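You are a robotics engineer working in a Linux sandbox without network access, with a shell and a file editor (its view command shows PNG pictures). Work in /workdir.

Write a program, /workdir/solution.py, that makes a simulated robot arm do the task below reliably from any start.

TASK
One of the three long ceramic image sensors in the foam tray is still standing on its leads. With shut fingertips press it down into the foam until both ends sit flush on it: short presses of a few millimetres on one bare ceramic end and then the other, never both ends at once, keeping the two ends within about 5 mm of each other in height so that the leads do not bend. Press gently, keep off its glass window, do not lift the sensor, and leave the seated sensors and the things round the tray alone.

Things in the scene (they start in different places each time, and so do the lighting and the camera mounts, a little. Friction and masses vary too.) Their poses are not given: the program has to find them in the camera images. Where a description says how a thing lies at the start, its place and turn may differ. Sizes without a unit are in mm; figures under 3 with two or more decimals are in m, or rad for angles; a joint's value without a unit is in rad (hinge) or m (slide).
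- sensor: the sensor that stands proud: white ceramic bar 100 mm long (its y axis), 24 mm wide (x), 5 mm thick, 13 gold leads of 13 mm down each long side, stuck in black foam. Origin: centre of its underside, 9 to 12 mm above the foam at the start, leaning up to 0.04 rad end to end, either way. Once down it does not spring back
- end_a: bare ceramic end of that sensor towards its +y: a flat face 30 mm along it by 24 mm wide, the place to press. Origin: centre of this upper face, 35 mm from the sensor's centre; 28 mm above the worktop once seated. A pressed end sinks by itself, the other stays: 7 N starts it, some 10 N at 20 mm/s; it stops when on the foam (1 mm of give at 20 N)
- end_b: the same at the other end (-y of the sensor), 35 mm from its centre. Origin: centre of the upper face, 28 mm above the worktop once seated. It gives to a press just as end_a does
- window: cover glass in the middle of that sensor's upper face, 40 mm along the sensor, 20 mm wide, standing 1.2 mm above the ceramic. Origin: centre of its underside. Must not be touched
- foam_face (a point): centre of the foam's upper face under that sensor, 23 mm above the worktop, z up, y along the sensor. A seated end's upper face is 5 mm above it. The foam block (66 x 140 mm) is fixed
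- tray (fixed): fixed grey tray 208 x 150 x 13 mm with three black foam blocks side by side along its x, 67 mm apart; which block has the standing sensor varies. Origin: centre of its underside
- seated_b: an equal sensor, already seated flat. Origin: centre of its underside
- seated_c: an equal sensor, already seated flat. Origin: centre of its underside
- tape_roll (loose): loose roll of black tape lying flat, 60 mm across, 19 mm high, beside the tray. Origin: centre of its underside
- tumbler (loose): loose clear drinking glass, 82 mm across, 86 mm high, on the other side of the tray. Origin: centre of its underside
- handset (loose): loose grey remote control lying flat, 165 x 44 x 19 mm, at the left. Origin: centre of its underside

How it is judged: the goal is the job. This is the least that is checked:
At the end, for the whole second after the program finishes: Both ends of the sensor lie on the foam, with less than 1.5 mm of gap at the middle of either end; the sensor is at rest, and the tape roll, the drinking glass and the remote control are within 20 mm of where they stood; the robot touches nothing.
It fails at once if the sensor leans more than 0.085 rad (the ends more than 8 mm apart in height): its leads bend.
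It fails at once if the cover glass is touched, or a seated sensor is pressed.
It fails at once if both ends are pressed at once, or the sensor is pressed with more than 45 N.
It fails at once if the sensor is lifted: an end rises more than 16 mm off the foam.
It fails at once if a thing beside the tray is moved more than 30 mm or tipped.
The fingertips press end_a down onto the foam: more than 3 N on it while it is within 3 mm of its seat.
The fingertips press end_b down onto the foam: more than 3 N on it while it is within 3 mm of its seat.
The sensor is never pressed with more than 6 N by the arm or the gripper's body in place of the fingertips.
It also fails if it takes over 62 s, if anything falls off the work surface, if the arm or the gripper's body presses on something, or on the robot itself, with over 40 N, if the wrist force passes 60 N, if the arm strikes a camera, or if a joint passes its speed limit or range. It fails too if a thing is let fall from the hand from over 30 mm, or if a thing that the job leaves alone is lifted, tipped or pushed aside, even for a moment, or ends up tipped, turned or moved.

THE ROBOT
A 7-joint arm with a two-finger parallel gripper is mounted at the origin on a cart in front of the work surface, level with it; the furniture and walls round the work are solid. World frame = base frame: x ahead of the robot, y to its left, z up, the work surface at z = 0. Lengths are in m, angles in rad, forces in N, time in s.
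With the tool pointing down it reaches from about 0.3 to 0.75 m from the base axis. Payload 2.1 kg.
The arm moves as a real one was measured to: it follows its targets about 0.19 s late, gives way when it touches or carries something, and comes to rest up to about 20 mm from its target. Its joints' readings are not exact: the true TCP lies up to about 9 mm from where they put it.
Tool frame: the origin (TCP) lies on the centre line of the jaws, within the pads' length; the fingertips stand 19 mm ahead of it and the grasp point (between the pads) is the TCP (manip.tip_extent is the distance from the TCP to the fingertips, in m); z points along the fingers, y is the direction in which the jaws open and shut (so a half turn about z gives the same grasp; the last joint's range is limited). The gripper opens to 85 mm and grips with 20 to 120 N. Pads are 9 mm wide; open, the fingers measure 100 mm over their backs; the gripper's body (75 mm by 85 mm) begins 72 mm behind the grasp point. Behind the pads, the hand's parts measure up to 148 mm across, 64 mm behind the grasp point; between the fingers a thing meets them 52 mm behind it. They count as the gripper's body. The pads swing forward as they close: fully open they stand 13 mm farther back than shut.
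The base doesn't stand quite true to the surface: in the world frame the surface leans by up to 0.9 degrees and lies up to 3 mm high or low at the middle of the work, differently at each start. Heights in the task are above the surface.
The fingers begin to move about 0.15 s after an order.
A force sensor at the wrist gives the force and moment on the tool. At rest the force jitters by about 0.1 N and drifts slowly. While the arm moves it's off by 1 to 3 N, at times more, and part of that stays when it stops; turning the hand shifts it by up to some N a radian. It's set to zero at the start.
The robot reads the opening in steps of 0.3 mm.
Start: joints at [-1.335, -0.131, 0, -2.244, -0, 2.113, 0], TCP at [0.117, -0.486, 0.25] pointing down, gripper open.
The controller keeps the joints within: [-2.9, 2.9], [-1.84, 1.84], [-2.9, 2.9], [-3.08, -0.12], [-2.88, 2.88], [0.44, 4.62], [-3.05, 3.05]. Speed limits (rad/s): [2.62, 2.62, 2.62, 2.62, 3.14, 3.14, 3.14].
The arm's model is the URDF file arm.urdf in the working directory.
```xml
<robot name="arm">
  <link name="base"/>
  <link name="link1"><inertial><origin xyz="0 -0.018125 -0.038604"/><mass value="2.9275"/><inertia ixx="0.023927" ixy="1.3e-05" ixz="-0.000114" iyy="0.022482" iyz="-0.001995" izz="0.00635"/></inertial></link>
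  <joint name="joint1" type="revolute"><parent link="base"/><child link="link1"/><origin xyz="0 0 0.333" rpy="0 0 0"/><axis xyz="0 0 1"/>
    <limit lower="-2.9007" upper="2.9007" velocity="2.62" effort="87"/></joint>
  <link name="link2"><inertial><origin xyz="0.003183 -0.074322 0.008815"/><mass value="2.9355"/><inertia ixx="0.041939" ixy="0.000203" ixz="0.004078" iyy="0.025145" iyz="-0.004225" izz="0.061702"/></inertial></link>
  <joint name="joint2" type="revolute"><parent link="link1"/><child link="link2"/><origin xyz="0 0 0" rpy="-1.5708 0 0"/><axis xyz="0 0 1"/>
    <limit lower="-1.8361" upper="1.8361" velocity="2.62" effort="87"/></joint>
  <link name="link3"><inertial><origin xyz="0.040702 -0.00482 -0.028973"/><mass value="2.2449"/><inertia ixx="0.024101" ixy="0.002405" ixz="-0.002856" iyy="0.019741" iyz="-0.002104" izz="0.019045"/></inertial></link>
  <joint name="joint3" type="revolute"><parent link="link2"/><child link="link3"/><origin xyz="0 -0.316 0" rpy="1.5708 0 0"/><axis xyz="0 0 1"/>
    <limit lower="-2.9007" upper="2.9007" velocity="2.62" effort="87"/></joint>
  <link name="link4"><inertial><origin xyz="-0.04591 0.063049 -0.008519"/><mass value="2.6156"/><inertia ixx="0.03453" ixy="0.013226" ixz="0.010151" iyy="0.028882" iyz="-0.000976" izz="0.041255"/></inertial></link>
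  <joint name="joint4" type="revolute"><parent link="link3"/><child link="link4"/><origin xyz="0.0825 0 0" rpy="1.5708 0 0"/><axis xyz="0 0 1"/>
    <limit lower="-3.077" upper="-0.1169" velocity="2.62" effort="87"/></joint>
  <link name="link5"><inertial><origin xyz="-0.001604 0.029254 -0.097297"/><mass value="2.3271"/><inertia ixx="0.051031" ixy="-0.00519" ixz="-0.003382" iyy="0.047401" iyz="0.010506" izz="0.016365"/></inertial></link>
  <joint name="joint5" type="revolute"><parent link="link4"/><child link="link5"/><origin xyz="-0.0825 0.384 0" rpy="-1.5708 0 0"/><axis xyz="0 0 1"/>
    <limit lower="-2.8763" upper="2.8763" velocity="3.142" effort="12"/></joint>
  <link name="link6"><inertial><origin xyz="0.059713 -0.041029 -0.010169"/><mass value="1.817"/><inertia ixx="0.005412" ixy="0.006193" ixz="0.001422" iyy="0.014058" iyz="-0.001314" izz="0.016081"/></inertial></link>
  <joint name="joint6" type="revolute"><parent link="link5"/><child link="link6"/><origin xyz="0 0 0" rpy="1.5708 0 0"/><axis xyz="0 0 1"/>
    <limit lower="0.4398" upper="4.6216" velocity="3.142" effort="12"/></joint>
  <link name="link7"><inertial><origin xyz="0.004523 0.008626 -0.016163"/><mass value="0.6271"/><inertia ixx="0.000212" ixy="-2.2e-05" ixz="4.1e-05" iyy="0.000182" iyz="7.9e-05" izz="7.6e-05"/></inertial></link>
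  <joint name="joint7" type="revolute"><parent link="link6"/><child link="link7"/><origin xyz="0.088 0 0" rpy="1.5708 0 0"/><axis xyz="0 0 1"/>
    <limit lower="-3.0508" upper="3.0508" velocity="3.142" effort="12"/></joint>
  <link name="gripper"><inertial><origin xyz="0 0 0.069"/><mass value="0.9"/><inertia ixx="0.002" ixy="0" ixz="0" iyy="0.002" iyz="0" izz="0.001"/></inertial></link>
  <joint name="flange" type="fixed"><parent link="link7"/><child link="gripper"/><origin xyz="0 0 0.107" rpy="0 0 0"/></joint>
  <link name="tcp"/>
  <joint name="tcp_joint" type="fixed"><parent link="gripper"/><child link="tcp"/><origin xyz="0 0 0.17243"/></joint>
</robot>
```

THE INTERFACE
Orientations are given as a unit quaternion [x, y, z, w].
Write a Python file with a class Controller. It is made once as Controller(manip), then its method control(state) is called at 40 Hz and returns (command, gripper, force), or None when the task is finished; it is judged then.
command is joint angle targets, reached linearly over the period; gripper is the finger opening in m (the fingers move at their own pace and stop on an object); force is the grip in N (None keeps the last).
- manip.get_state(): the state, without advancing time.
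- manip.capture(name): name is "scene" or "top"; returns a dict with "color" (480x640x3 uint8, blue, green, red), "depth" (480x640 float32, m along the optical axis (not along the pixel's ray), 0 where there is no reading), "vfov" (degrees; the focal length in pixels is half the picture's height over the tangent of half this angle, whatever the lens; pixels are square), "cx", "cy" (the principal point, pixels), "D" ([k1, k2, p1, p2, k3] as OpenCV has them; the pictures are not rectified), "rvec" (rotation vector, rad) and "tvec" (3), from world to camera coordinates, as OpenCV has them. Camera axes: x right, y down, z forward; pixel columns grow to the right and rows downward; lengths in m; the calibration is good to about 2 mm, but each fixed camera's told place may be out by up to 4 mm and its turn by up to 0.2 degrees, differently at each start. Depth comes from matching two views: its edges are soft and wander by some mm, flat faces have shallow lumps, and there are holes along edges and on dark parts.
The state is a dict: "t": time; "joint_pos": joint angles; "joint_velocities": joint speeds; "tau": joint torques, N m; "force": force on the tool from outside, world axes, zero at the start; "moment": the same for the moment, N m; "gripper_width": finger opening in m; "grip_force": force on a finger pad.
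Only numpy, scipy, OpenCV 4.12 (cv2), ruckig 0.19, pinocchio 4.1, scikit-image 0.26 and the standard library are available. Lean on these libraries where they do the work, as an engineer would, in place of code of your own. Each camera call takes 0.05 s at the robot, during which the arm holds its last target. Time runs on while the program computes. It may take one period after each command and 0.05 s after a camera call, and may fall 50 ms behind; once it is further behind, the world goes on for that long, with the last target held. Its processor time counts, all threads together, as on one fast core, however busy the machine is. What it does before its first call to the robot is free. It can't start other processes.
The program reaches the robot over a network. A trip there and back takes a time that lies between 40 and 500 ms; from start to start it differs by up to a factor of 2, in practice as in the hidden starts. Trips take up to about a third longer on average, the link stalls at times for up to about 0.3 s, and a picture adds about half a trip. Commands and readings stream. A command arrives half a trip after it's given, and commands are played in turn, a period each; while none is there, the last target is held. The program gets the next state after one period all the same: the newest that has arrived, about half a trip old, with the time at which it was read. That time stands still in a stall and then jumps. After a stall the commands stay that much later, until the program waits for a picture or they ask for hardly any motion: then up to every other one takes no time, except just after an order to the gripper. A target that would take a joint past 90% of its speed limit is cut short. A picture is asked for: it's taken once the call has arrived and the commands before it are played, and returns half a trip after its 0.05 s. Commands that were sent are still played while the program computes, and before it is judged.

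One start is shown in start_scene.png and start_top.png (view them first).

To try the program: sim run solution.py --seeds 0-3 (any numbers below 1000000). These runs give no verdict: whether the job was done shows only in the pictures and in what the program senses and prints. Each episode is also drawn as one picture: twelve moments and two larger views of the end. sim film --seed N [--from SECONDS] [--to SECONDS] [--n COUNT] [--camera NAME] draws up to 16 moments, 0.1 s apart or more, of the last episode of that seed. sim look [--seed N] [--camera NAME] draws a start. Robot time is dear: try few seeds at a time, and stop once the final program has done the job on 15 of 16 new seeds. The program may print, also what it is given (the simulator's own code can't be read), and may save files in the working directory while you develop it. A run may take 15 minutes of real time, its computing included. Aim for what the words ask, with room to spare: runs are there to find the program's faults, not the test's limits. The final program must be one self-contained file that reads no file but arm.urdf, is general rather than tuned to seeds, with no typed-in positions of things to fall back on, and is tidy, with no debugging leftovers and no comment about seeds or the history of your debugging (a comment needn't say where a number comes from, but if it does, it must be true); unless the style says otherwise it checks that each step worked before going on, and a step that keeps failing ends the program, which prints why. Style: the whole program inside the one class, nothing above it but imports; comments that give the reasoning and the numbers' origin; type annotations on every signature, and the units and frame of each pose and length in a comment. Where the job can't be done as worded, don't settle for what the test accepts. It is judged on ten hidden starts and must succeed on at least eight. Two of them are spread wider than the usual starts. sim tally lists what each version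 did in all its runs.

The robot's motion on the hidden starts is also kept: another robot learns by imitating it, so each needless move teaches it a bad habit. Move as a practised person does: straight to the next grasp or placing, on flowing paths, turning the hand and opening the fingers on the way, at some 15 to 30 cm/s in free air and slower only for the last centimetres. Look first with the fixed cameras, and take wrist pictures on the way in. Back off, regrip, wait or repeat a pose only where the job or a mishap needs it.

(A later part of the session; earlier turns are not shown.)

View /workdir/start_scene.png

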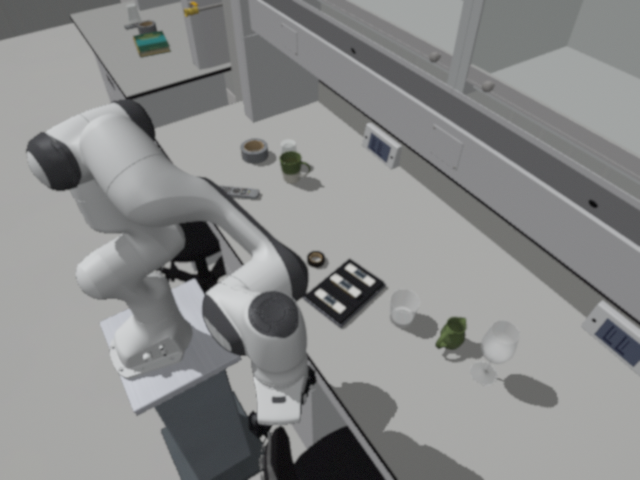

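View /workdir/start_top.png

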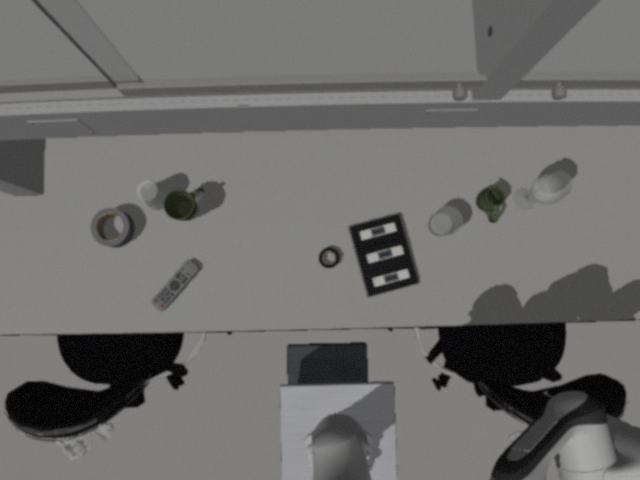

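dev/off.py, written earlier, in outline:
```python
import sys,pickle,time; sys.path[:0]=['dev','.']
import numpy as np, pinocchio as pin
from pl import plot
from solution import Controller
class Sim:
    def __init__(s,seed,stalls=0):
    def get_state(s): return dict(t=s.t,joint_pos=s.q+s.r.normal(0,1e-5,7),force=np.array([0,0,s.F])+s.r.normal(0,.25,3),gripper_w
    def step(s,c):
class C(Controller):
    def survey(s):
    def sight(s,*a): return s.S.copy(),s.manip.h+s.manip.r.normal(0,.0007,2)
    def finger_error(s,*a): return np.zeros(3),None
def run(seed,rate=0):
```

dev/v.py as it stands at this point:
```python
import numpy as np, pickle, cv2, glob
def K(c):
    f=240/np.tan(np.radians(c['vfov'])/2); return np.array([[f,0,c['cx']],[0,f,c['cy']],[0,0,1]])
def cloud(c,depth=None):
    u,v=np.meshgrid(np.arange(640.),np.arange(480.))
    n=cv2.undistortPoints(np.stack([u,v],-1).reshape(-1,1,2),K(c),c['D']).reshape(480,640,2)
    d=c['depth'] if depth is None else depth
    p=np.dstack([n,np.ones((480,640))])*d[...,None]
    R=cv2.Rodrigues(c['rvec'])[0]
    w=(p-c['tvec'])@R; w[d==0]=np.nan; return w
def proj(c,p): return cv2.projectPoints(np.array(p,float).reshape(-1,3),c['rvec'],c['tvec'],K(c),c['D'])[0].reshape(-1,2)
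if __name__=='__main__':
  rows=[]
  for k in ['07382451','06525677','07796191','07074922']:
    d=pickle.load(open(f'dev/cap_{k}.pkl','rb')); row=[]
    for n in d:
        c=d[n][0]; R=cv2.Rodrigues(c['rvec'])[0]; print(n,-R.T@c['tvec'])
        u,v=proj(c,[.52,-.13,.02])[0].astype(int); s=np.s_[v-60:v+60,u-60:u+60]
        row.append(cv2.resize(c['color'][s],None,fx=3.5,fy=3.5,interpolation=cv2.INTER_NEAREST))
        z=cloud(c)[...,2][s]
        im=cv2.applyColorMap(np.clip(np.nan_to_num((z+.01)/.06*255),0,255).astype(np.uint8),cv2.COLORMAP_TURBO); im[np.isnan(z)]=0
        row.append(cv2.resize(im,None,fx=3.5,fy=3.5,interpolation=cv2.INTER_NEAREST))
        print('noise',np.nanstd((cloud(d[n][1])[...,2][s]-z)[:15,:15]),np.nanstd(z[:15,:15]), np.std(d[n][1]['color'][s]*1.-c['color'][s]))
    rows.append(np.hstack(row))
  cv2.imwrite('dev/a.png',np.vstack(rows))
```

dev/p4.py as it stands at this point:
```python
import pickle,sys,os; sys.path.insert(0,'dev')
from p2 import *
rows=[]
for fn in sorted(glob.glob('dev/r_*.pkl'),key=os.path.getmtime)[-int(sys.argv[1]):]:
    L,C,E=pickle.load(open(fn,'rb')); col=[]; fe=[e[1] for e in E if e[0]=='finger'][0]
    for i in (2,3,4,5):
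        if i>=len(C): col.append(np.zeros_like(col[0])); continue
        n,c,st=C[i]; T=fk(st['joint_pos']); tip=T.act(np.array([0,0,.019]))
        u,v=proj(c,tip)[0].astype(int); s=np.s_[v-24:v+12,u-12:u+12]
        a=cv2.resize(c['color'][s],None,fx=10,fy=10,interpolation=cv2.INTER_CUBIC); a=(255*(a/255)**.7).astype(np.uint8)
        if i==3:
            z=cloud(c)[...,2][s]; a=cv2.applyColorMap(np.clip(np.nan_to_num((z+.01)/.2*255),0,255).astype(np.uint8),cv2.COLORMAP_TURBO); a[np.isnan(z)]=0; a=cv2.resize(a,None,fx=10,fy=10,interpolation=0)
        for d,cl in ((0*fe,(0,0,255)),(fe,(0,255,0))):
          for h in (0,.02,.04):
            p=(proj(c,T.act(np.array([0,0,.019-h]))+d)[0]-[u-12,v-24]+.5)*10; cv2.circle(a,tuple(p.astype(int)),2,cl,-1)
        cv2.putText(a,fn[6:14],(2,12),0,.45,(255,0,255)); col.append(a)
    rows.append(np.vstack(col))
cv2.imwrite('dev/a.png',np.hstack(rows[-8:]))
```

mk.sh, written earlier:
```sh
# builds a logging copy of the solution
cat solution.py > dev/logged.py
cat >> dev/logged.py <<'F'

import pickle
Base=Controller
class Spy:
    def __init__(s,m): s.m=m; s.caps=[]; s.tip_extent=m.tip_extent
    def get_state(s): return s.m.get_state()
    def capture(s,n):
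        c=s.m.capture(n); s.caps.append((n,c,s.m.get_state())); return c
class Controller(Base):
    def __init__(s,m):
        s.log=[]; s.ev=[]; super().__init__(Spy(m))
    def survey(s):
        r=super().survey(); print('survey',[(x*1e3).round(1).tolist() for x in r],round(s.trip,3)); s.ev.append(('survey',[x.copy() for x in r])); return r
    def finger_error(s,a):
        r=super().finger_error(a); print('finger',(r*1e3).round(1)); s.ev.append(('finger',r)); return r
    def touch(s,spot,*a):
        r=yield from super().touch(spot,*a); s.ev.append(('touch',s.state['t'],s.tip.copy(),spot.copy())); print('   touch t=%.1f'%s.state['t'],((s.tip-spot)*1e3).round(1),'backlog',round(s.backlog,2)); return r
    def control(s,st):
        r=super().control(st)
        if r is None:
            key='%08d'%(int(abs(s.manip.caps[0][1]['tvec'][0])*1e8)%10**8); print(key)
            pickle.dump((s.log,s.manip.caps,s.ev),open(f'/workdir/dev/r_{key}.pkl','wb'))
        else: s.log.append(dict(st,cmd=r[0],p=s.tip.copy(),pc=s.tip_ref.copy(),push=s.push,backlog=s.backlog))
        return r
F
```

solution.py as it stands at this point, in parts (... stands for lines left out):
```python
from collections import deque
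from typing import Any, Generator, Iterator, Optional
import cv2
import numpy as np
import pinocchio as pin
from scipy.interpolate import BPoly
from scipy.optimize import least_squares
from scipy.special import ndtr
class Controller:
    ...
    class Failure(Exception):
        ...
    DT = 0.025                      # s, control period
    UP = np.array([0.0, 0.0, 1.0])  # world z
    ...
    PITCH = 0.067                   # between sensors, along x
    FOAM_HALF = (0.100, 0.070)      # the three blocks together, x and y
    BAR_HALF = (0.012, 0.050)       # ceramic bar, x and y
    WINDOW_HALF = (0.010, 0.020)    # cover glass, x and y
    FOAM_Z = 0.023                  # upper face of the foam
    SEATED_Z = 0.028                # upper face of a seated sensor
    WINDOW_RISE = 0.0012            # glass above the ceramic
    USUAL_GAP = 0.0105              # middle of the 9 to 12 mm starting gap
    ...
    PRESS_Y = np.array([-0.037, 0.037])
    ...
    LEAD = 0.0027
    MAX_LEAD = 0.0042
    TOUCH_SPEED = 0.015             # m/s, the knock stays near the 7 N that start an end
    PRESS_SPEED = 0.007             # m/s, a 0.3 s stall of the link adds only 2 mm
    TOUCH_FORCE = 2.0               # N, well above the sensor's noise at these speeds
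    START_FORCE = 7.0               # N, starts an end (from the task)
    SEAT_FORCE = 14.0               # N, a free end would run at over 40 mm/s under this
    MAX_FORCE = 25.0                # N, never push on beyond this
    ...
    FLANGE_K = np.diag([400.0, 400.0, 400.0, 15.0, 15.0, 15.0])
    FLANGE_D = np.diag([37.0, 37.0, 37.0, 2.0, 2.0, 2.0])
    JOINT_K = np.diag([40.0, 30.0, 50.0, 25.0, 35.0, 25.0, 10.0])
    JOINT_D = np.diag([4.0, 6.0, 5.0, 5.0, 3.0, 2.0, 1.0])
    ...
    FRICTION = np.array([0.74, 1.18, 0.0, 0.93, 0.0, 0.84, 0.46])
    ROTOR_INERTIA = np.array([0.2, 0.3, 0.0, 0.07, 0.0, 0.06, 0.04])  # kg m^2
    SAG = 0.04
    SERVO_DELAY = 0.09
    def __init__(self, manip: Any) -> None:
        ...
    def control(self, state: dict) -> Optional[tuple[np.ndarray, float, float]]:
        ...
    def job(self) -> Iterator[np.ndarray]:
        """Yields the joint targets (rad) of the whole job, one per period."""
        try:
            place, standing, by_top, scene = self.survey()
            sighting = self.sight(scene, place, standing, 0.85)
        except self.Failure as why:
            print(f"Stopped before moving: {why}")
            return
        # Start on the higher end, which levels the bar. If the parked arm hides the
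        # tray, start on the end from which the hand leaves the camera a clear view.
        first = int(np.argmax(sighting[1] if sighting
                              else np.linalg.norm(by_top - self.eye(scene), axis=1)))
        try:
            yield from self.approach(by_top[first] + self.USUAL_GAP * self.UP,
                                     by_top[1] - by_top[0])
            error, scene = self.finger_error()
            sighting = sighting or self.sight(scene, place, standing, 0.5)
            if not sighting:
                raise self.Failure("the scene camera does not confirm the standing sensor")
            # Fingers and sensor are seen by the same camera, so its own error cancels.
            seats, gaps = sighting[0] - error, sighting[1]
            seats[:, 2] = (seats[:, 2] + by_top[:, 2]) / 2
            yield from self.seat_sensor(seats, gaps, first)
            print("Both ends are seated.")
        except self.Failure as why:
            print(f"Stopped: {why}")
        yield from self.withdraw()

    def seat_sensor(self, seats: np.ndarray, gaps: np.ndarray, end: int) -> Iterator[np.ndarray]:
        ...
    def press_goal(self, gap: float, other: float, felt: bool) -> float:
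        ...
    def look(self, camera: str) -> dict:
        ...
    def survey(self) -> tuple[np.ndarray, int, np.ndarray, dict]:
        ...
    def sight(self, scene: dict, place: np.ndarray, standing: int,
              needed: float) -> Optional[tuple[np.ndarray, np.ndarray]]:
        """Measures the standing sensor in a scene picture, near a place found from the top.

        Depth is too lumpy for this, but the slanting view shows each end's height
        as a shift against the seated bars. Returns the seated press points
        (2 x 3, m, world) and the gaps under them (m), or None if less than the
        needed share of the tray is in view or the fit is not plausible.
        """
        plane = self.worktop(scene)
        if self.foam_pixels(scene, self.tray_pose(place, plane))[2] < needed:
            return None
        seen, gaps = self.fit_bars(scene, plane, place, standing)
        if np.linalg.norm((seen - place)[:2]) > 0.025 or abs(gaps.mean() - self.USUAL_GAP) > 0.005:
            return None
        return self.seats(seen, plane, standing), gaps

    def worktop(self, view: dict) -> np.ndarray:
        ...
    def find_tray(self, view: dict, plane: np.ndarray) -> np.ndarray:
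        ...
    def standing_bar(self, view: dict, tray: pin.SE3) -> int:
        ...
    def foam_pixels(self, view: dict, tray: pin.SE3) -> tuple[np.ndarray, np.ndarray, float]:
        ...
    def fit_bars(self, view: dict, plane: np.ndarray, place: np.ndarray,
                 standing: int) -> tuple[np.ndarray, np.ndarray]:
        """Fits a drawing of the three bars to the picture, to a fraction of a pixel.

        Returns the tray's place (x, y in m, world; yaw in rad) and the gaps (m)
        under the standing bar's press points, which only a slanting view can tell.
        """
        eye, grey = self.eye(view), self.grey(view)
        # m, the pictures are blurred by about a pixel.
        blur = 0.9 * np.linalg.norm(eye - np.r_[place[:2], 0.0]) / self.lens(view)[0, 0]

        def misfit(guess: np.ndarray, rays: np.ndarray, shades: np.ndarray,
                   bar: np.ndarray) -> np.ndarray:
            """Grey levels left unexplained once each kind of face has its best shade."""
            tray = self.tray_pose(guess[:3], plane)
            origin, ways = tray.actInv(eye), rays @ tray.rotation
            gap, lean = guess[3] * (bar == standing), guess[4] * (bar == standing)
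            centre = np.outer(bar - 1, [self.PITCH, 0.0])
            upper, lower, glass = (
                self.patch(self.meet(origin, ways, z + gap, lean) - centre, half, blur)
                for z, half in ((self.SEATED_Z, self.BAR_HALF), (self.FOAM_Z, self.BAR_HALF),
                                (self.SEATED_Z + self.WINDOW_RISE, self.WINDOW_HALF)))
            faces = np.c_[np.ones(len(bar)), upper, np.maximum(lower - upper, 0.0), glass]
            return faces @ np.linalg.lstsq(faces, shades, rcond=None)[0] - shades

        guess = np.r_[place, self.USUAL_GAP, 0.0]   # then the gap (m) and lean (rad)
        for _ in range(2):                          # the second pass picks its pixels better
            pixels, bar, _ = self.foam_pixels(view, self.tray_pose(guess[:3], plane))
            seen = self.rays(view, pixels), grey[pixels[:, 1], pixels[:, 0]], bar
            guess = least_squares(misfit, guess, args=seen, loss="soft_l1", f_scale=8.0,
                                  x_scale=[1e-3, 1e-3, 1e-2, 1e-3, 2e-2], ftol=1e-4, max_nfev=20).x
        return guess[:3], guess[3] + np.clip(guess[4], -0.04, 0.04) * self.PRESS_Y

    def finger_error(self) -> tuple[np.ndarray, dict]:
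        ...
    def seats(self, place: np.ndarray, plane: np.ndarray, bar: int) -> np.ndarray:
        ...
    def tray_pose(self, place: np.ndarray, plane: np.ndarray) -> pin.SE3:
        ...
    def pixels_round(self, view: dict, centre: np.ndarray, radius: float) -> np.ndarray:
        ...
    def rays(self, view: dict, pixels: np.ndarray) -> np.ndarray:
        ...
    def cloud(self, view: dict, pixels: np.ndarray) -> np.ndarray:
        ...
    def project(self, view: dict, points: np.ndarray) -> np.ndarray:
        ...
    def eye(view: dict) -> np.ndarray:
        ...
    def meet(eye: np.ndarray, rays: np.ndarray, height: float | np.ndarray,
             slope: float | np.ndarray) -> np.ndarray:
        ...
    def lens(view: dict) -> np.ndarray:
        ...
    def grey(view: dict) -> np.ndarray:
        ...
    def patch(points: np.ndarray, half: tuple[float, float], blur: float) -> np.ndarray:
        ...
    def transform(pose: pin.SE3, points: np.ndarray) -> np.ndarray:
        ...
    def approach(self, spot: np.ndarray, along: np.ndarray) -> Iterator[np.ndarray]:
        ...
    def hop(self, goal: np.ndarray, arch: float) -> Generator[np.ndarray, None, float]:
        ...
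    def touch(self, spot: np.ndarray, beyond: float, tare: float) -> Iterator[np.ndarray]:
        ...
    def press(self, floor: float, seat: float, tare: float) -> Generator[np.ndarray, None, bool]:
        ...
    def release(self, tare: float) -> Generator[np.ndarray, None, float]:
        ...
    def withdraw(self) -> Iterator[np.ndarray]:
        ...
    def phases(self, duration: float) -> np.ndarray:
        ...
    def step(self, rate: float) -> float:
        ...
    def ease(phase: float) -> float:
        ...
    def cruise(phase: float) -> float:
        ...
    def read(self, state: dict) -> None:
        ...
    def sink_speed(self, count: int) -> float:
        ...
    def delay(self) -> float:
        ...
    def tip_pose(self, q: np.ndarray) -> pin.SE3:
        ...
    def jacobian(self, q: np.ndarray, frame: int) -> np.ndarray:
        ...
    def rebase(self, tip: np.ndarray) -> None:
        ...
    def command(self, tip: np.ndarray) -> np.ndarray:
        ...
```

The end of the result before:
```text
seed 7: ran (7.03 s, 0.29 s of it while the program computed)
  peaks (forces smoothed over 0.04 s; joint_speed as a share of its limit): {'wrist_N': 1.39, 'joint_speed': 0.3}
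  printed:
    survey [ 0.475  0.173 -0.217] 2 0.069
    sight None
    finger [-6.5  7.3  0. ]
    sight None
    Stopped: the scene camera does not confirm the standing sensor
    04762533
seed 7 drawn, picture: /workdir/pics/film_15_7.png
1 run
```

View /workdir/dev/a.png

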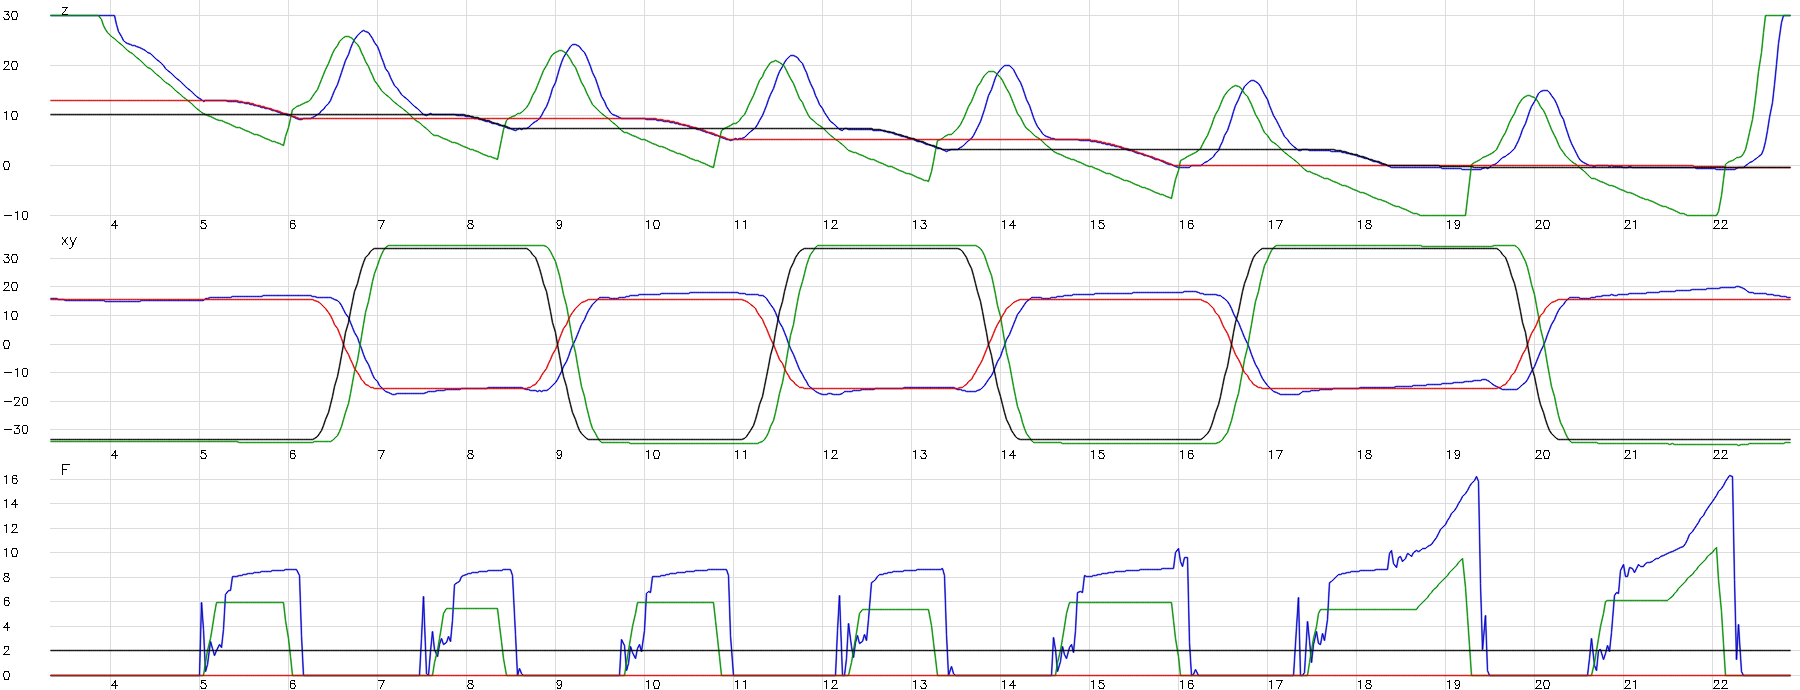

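```bash
cd /workdir; cat > dev/p5.py <<'E'
import sys; sys.path[:0]=['dev','.']
from off import *; from v import *
c=Controller(Sim(0)); ims=[]
for k in ['04762533','07382451','06525677']:
    L,C,E=pickle.load(open(f'dev/r_{k}.pkl','rb')); top=C[0][1]; pl=c.worktop(top); p=c.find_tray(top,pl); st=c.standing_bar(top,c.tray_pose(p,pl)); p,g=c.fit_bars(top,pl,p,st); print(p,g); row=[]
    for i in (1,3):
        v=C[i][1]; pl=c.worktop(v); T=c.tray_pose(p,pl); px,b,sh=c.foam_pixels(v,T); print('  ',pl,sh,c.fit_bars(v,pl,p,st))
        u,w=proj(v,T.translation)[0].astype(int); a=v['color'].copy(); m=a.copy(); m[px[:,1],px[:,0],2]=200
        row+=[cv2.resize(x[w-50:w+30,u-45:u+45],None,fx=5,fy=5,interpolation=cv2.INTER_CUBIC) for x in (a,m)]
    ims.append(np.hstack(row))
cv2.imwrite('dev/a.png',np.vstack(ims))
E
python3 dev/p5.py
```

View /workdir/dev/a.png

```text
[ 0.47513682  0.17271473 -0.21690032] [0.01733822 0.01748412]
   [ 0.00452959  0.01274003 -0.00265064] 0.48145604395604397 (array([ 0.47409606,  0.17436805, -0.20915061]), array([0.00997424, 0.00960322]))
   [ 0.00568704  0.01223262 -0.00369763] 1.0 (array([ 0.47292325,  0.17192921, -0.20063773]), array([0.02387358, 0.02683358]))
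[ 0.60426205 -0.01181589 -0.3889967 ] [0.01169062 0.01133016]
   [-0.00452588  0.01098463  0.00920146] 1.0 (array([ 0.59952526, -0.01242506, -0.38650362]), array([0.00986163, 0.01015327]))
   [-0.00442044  0.01064933  0.00921949] 1.0 (array([ 0.59928544, -0.01259104, -0.38137127]), array([0.00883128, 0.01148601]))
[0.56105908 0.08609487 0.35574044] [0.015454 0.012494]
   [-0.01335048  0.00183622  0.00572089] 1.0 (array([0.56674338, 0.08422734, 0.36523586]), array([0.00879107, 0.01028149]))
   [-0.01090216  0.00178252  0.00413136] 0.9993622448979592 (array([0.5669096 , 0.08432488, 0.36544046]), array([0.00901046, 0.01048094]))
```

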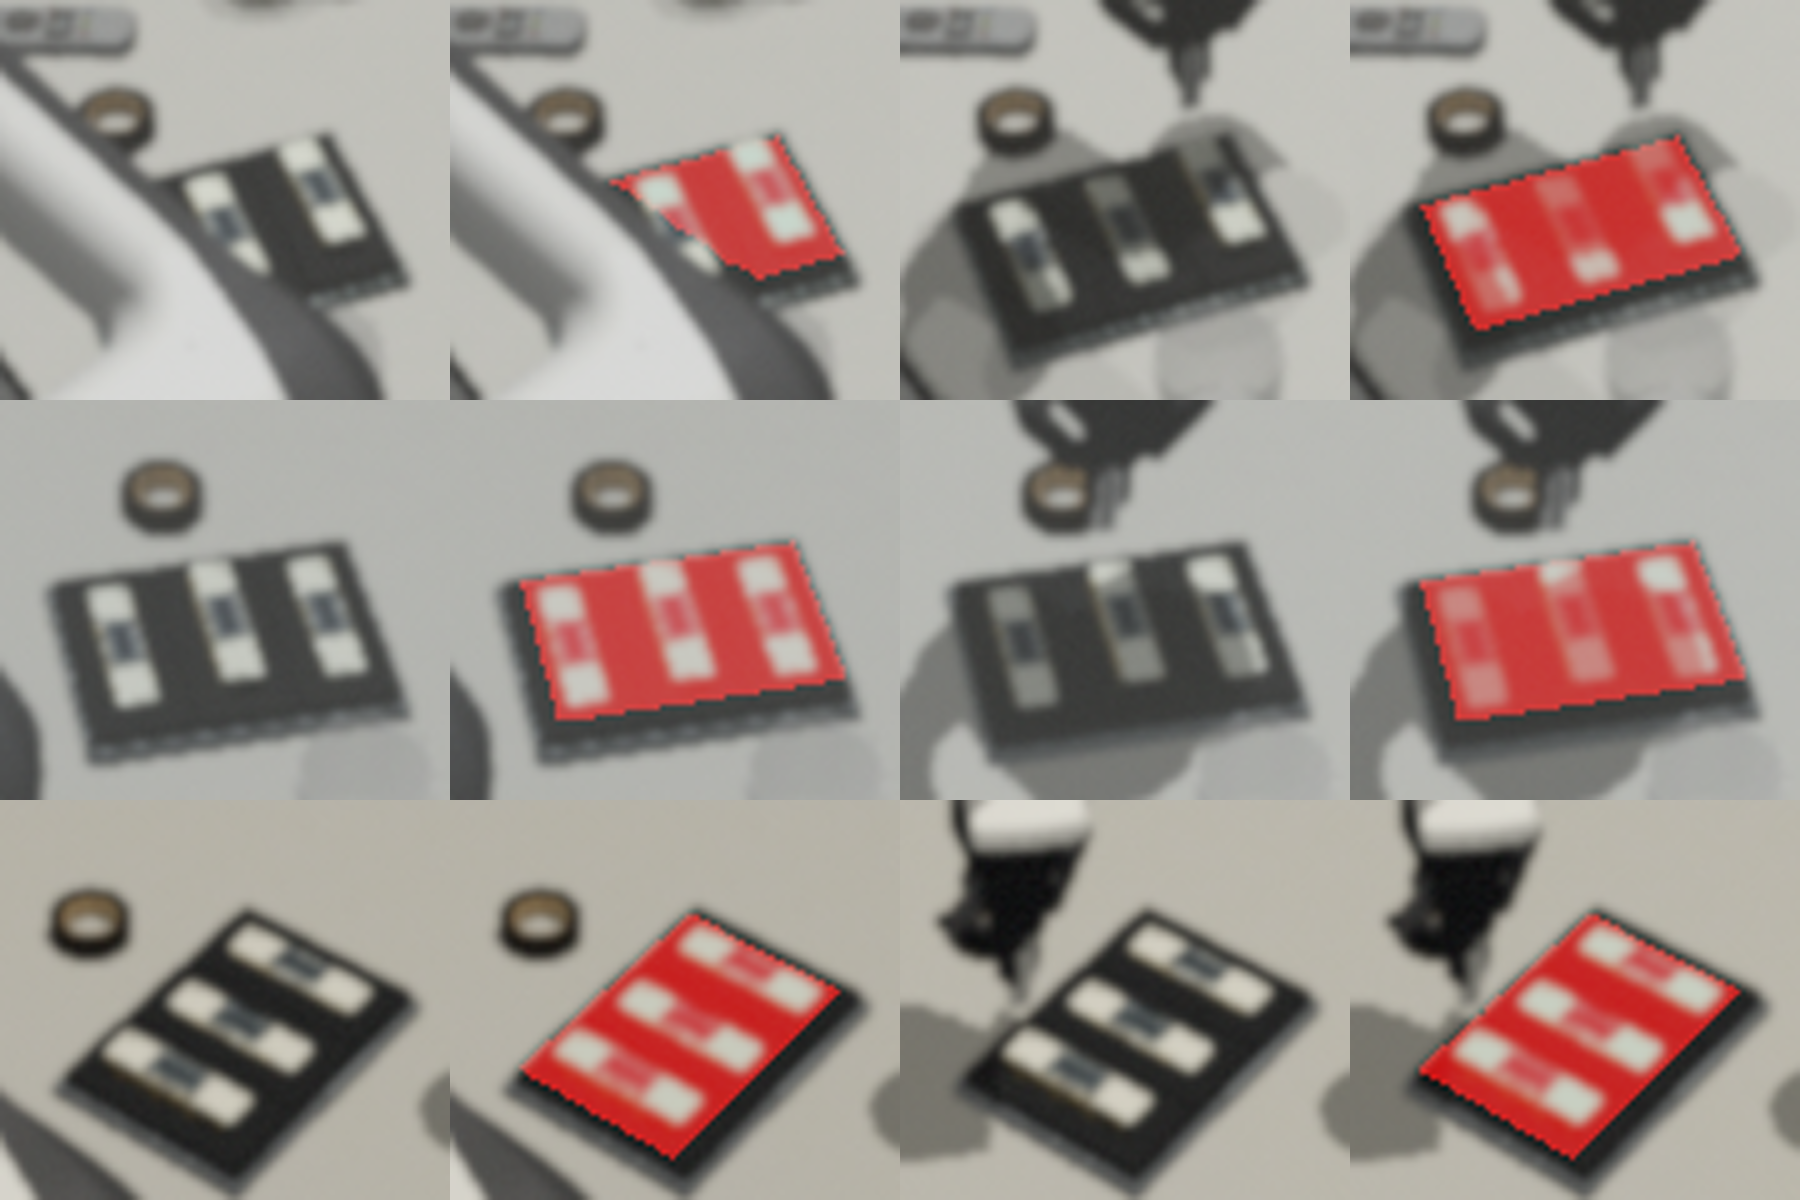

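```bash
cd /workdir; cat > dev/ed.py <<'E'
class Ed:
    def __init__(s,fn): s.fn=fn; s.s=open(fn).read()
    def rep(s,a,b):
        assert s.s.count(a)==1,a
        s.s=s.s.replace(a,b)
    def cut(s,a,b,new):
        i=s.s.index(a); j=s.s.index(b,i); s.s=s.s[:i]+new+s.s[j:]
    def save(s): open(s.fn,'w').write(s.s)
E
PYTHONPATH=dev python3 - <<'E'
from ed import *
e=Ed('solution.py')
e.rep('''            guess = least_squares(misfit, guess, args=seen, loss="soft_l1", f_scale=8.0,
''','''            guess = least_squares(misfit, guess, args=seen, bounds=bounds, loss="soft_l1", f_scale=8.0,
''')
e.rep('''        for _ in range(2):                          # the second''','''        bounds = [-np.inf] * 3 + [0.008, -0.04], [np.inf] * 3 + [0.013, 0.04]
        for _ in range(2):                          # the second''')
e.rep("np.clip(guess[4], -0.04, 0.04)","guess[4]")
e.rep("abs(gaps.mean() - self.USUAL_GAP) > 0.005","abs(seen[2] - place[2]) > 0.06")
e.rep('''            sighting = sighting or self.sight(scene, place, standing, 0.5)
''','''            gaps = sighting[1] if sighting else np.full(2, self.USUAL_GAP)
            sighting = sighting or self.sight(scene, place, standing, 0.5)
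''')
e.rep("seats, gaps = sighting[0] - error, sighting[1]","seats = sighting[0] - error")
e.save()
E
export OMP_NUM_THREADS=1; sh dev/mk.sh; python3 dev/p5.py && python3 dev/off.py 0 1 0 >/dev/null && sim run dev/logged2.py --seeds 2-7 | grep -v -e drawn && python3 dev/p4.py 6
```

View /workdir/dev/a.png

```text
[ 0.47527474  0.17276558 -0.21508694] [0.01153385 0.01446615]
   [ 0.00452959  0.01274003 -0.00265064] 0.48214285714285715 (array([ 0.47409684,  0.17433783, -0.20979589]), array([0.01003201, 0.00938393]))
   [ 0.00568704  0.01223262 -0.00369763] 1.0 (array([ 0.47395986,  0.17301818, -0.20189142]), array([0.01152, 0.01448]))
[ 0.60426187 -0.01181638 -0.38899234] [0.01168785 0.01133199]
   [-0.00452588  0.01098463  0.00920146] 1.0 (array([ 0.59952342, -0.01242603, -0.38649854]), array([0.00985954, 0.01016053]))
   [-0.00442044  0.01064933  0.00921949] 1.0 (array([ 0.59927097, -0.01259338, -0.38123826]), array([0.00881836, 0.01174747]))
[0.56111433 0.08604528 0.3574309 ] [0.01448 0.01152]
   [-0.01335048  0.00183622  0.00572089] 1.0 (array([0.56674338, 0.08422718, 0.365236  ]), array([0.00879132, 0.01028173]))
   [-0.01090216  0.00178252  0.00413136] 0.9993610223642172 (array([0.56690926, 0.08432473, 0.36544632]), array([0.00901119, 0.01048227]))
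seed 2: ran (22.11 s, 0.25 s of it while the program computed)
  peaks (forces smoothed over 0.04 s; joint_speed as a share of its limit): {'wrist_N': 18.12, 'joint_speed': 0.27}
  printed:
    survey [ 0.614  0.024 -0.327] 1 0.067
    sight [array([-4.5,  6.4,  4.1]), array([ 9.9, 10.1])]
    finger [-6.1 11.6  0. ]
       touch t=6.0 [-0.4 -0.5  6.8] backlog 0.0
    End 1: 10.1 -> 7.8 mm
       touch t=8.1 [-0.5 -0.9 -0.4] backlog 0.0
    End 0: 9.4 -> 5.3 mm
       touch t=10.2 [-0.8 -0.4  0.4] backlog 0.0
    End 1: 8.3 -> 2.8 mm
       touch t=12.4 [-0.7 -1.   0.6] backlog 0.0
    End 0: 5.9 -> 1.5 mm
       touch t=14.3 [-0.8 -0.5  0.4] backlog 0.0
    End 1: 3.2 -> -2.3 mm, on the foam
       touch t=17.8 [-1.   0.5  0.6] backlog 0.0
    End 0: 2.0 -> -1.6 mm, on the foam
    Both ends are seated.
    07796191
seed 3: ran (22.56 s, 0.25 s of it while the program computed)
  peaks (forces smoothed over 0.04 s; joint_speed as a share of its limit): {'wrist_N': 16.73, 'joint_speed': 0.25}
  printed:
    survey [ 0.619 -0.099  0.069] 2 0.069
    sight [array([ 2.7,  5.2, -5.8]), array([10.6, 12.6])]
    finger [-1.9  3.4  0. ]
       touch t=6.0 [-0.2 -0.6  3.1] backlog 0.0
    End 1: 12.6 -> 9.2 mm
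       touch t=8.2 [0.3 1.2 2. ] backlog 0.05
    End 0: 12.7 -> 7.2 mm
       touch t=10.7 [-0.  -0.4  0.7] backlog 0.0
    End 1: 9.9 -> 4.8 mm
       touch t=12.8 [-0.4 -1.3  0.4] backlog 0.0
    End 0: 7.6 -> 2.3 mm
       touch t=15.1 [-0.1 -0.5  0.8] backlog 0.03
    End 1: 5.5 -> -0.1 mm, on the foam
       touch t=18.7 [-0.5 -1.3  0.4] backlog 0.03
    End 0: 2.7 -> 0.7 mm, on the foam
    Both ends are seated.
    07074922
seed 4: ran (21.59 s, 0.23 s of it while the program computed)
  peaks (forces smoothed over 0.04 s; joint_speed as a share of its limit): {'wrist_N': 16.5, 'joint_speed': 0.3}
  printed:
    survey [ 0.582 -0.018 -0.339] 0 0.058
    sight [array([-0.5, -0.4,  5.4]), array([ 9.3, 10.7])]
    finger [-9.7  0.1  0. ]
       touch t=5.7 [-0.2  0.1  5.7] backlog 0.0
    End 1: 10.7 -> 7.5 mm
       touch t=7.8 [-0.5 -0.6 -0.9] backlog 0.0
    End 0: 8.4 -> 5.2 mm
       touch t=9.8 [-0.4 -0.4  0.4] backlog 0.0
    End 1: 7.9 -> 2.7 mm
       touch t=11.7 [-0.7 -0.8  0.3] backlog 0.0
    End 0: 5.5 -> 1.6 mm
       touch t=13.6 [-0.4 -0.5  0.4] backlog 0.0
    End 1: 3.1 -> -1.7 mm
       touch t=15.6 [-0.7 -0.8  0.4] backlog 0.0
    End 0: 2.0 -> -1.8 mm, on the foam
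       touch t=18.3 [-0.4 -0.5  0.5] backlog 0.0
    End 1: -1.3 -> -2.5 mm, on the foam
    Both ends are seated.
    06966301
seed 5: ran (23.49 s, 0.23 s of it while the program computed)
  peaks (forces smoothed over 0.04 s; joint_speed as a share of its limit): {'wrist_N': 16.72, 'joint_speed': 0.28}
  printed:
    survey [ 0.542  0.035 -0.172] 1 0.092
    sight None
    finger [-1.5  4.2  0. ]
    sight [array([ 3.3,  2.7, -5.6]), array([11.6, 14.4])]
       touch t=6.1 [-0.3 -0.1  3.5] backlog 0.0
    End 1: 10.5 -> 7.9 mm
       touch t=8.3 [-0.4 -0.7  0.6] backlog 0.0
    End 0: 11.1 -> 5.9 mm
       touch t=10.6 [-0.3 -0.4  0.5] backlog 0.0
    End 1: 8.4 -> 4.2 mm
       touch t=12.5 [-0.5 -0.8  0.3] backlog 0.0
    End 0: 6.2 -> 2.4 mm
       touch t=14.4 [-0.3 -0.4  0.4] backlog 0.0
    End 1: 4.6 -> -0.5 mm
       touch t=17.0 [-0.5 -0.9  0.4] backlog 0.0
    End 0: 2.8 -> -0.7 mm, on the foam
       touch t=20.0 [-0.3 -0.4  0.4] backlog 0.0
    End 1: -0.1 -> -1.4 mm, on the foam
    Both ends are seated.
    06977844
seed 6: ran (20.97 s, 0.25 s of it while the program computed)
  peaks (forces smoothed over 0.04 s; joint_speed as a share of its limit): {'wrist_N': 18.36, 'joint_speed': 0.26}
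  printed:
    survey [ 0.511 -0.048 -0.099] 1 0.058
    sight [array([-0.4,  0.9,  3.2]), array([11. ,  9.7])]
    finger [-4.1  1.8  0. ]
       touch t=5.5 [ 0.5 -1.  -1. ] backlog 0.0
    End 0: 11.0 -> 8.0 mm
       touch t=7.6 [ 0.1 -0.5 -0.3] backlog 0.0
    End 1: 9.5 -> 5.5 mm
       touch t=9.6 [-0.1 -0.8  0.4] backlog 0.0
    End 0: 8.4 -> 4.0 mm
       touch t=11.5 [-0.2 -0.6  0.3] backlog 0.0
    End 1: 5.8 -> 2.2 mm
       touch t=13.4 [-0.1 -0.9  0.4] backlog 0.0
    End 0: 4.4 -> -1.2 mm, on the foam
       touch t=16.5 [-0.1 -0.6  0.5] backlog 0.0
    End 1: 2.7 -> -1.9 mm, on the foam
    Both ends are seated.
    04254464
seed 7: ran (23.87 s, 0.21 s of it while the program computed)
  peaks (forces smoothed over 0.04 s; joint_speed as a share of its limit): {'wrist_N': 16.73, 'joint_speed': 0.3}
  printed:
    survey [ 0.475  0.173 -0.215] 2 0.069
    sight None
    finger [-4.6  5.5  0. ]
    sight [array([-1. ,  1.2, -4.3]), array([11.5, 14.5])]
       touch t=6.4 [-0.4 -0.4  2.6] backlog 0.0
    End 1: 10.5 -> 8.4 mm
       touch t=8.4 [-0.6 -0.7  1.2] backlog 0.0
    End 0: 11.7 -> 6.5 mm
       touch t=10.6 [-0.7 -0.4  0.3] backlog 0.0
    End 1: 8.7 -> 4.4 mm
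       touch t=12.8 [-0.7 -0.9  0.5] backlog 0.0
    End 0: 7.0 -> 2.3 mm
       touch t=15.0 [-0.7 -0.5  0.3] backlog 0.0
    End 1: 4.7 -> -0.7 mm
       touch t=17.5 [-0.8 -0.9  0.7] backlog 0.0
    End 0: 3.0 -> -1.0 mm, on the foam
       touch t=20.5 [-0.7 -0.5  0.3] backlog 0.0
    End 1: -0.4 -> -1.6 mm, on the foam
    Both ends are seated.
    04762533
6 run
```

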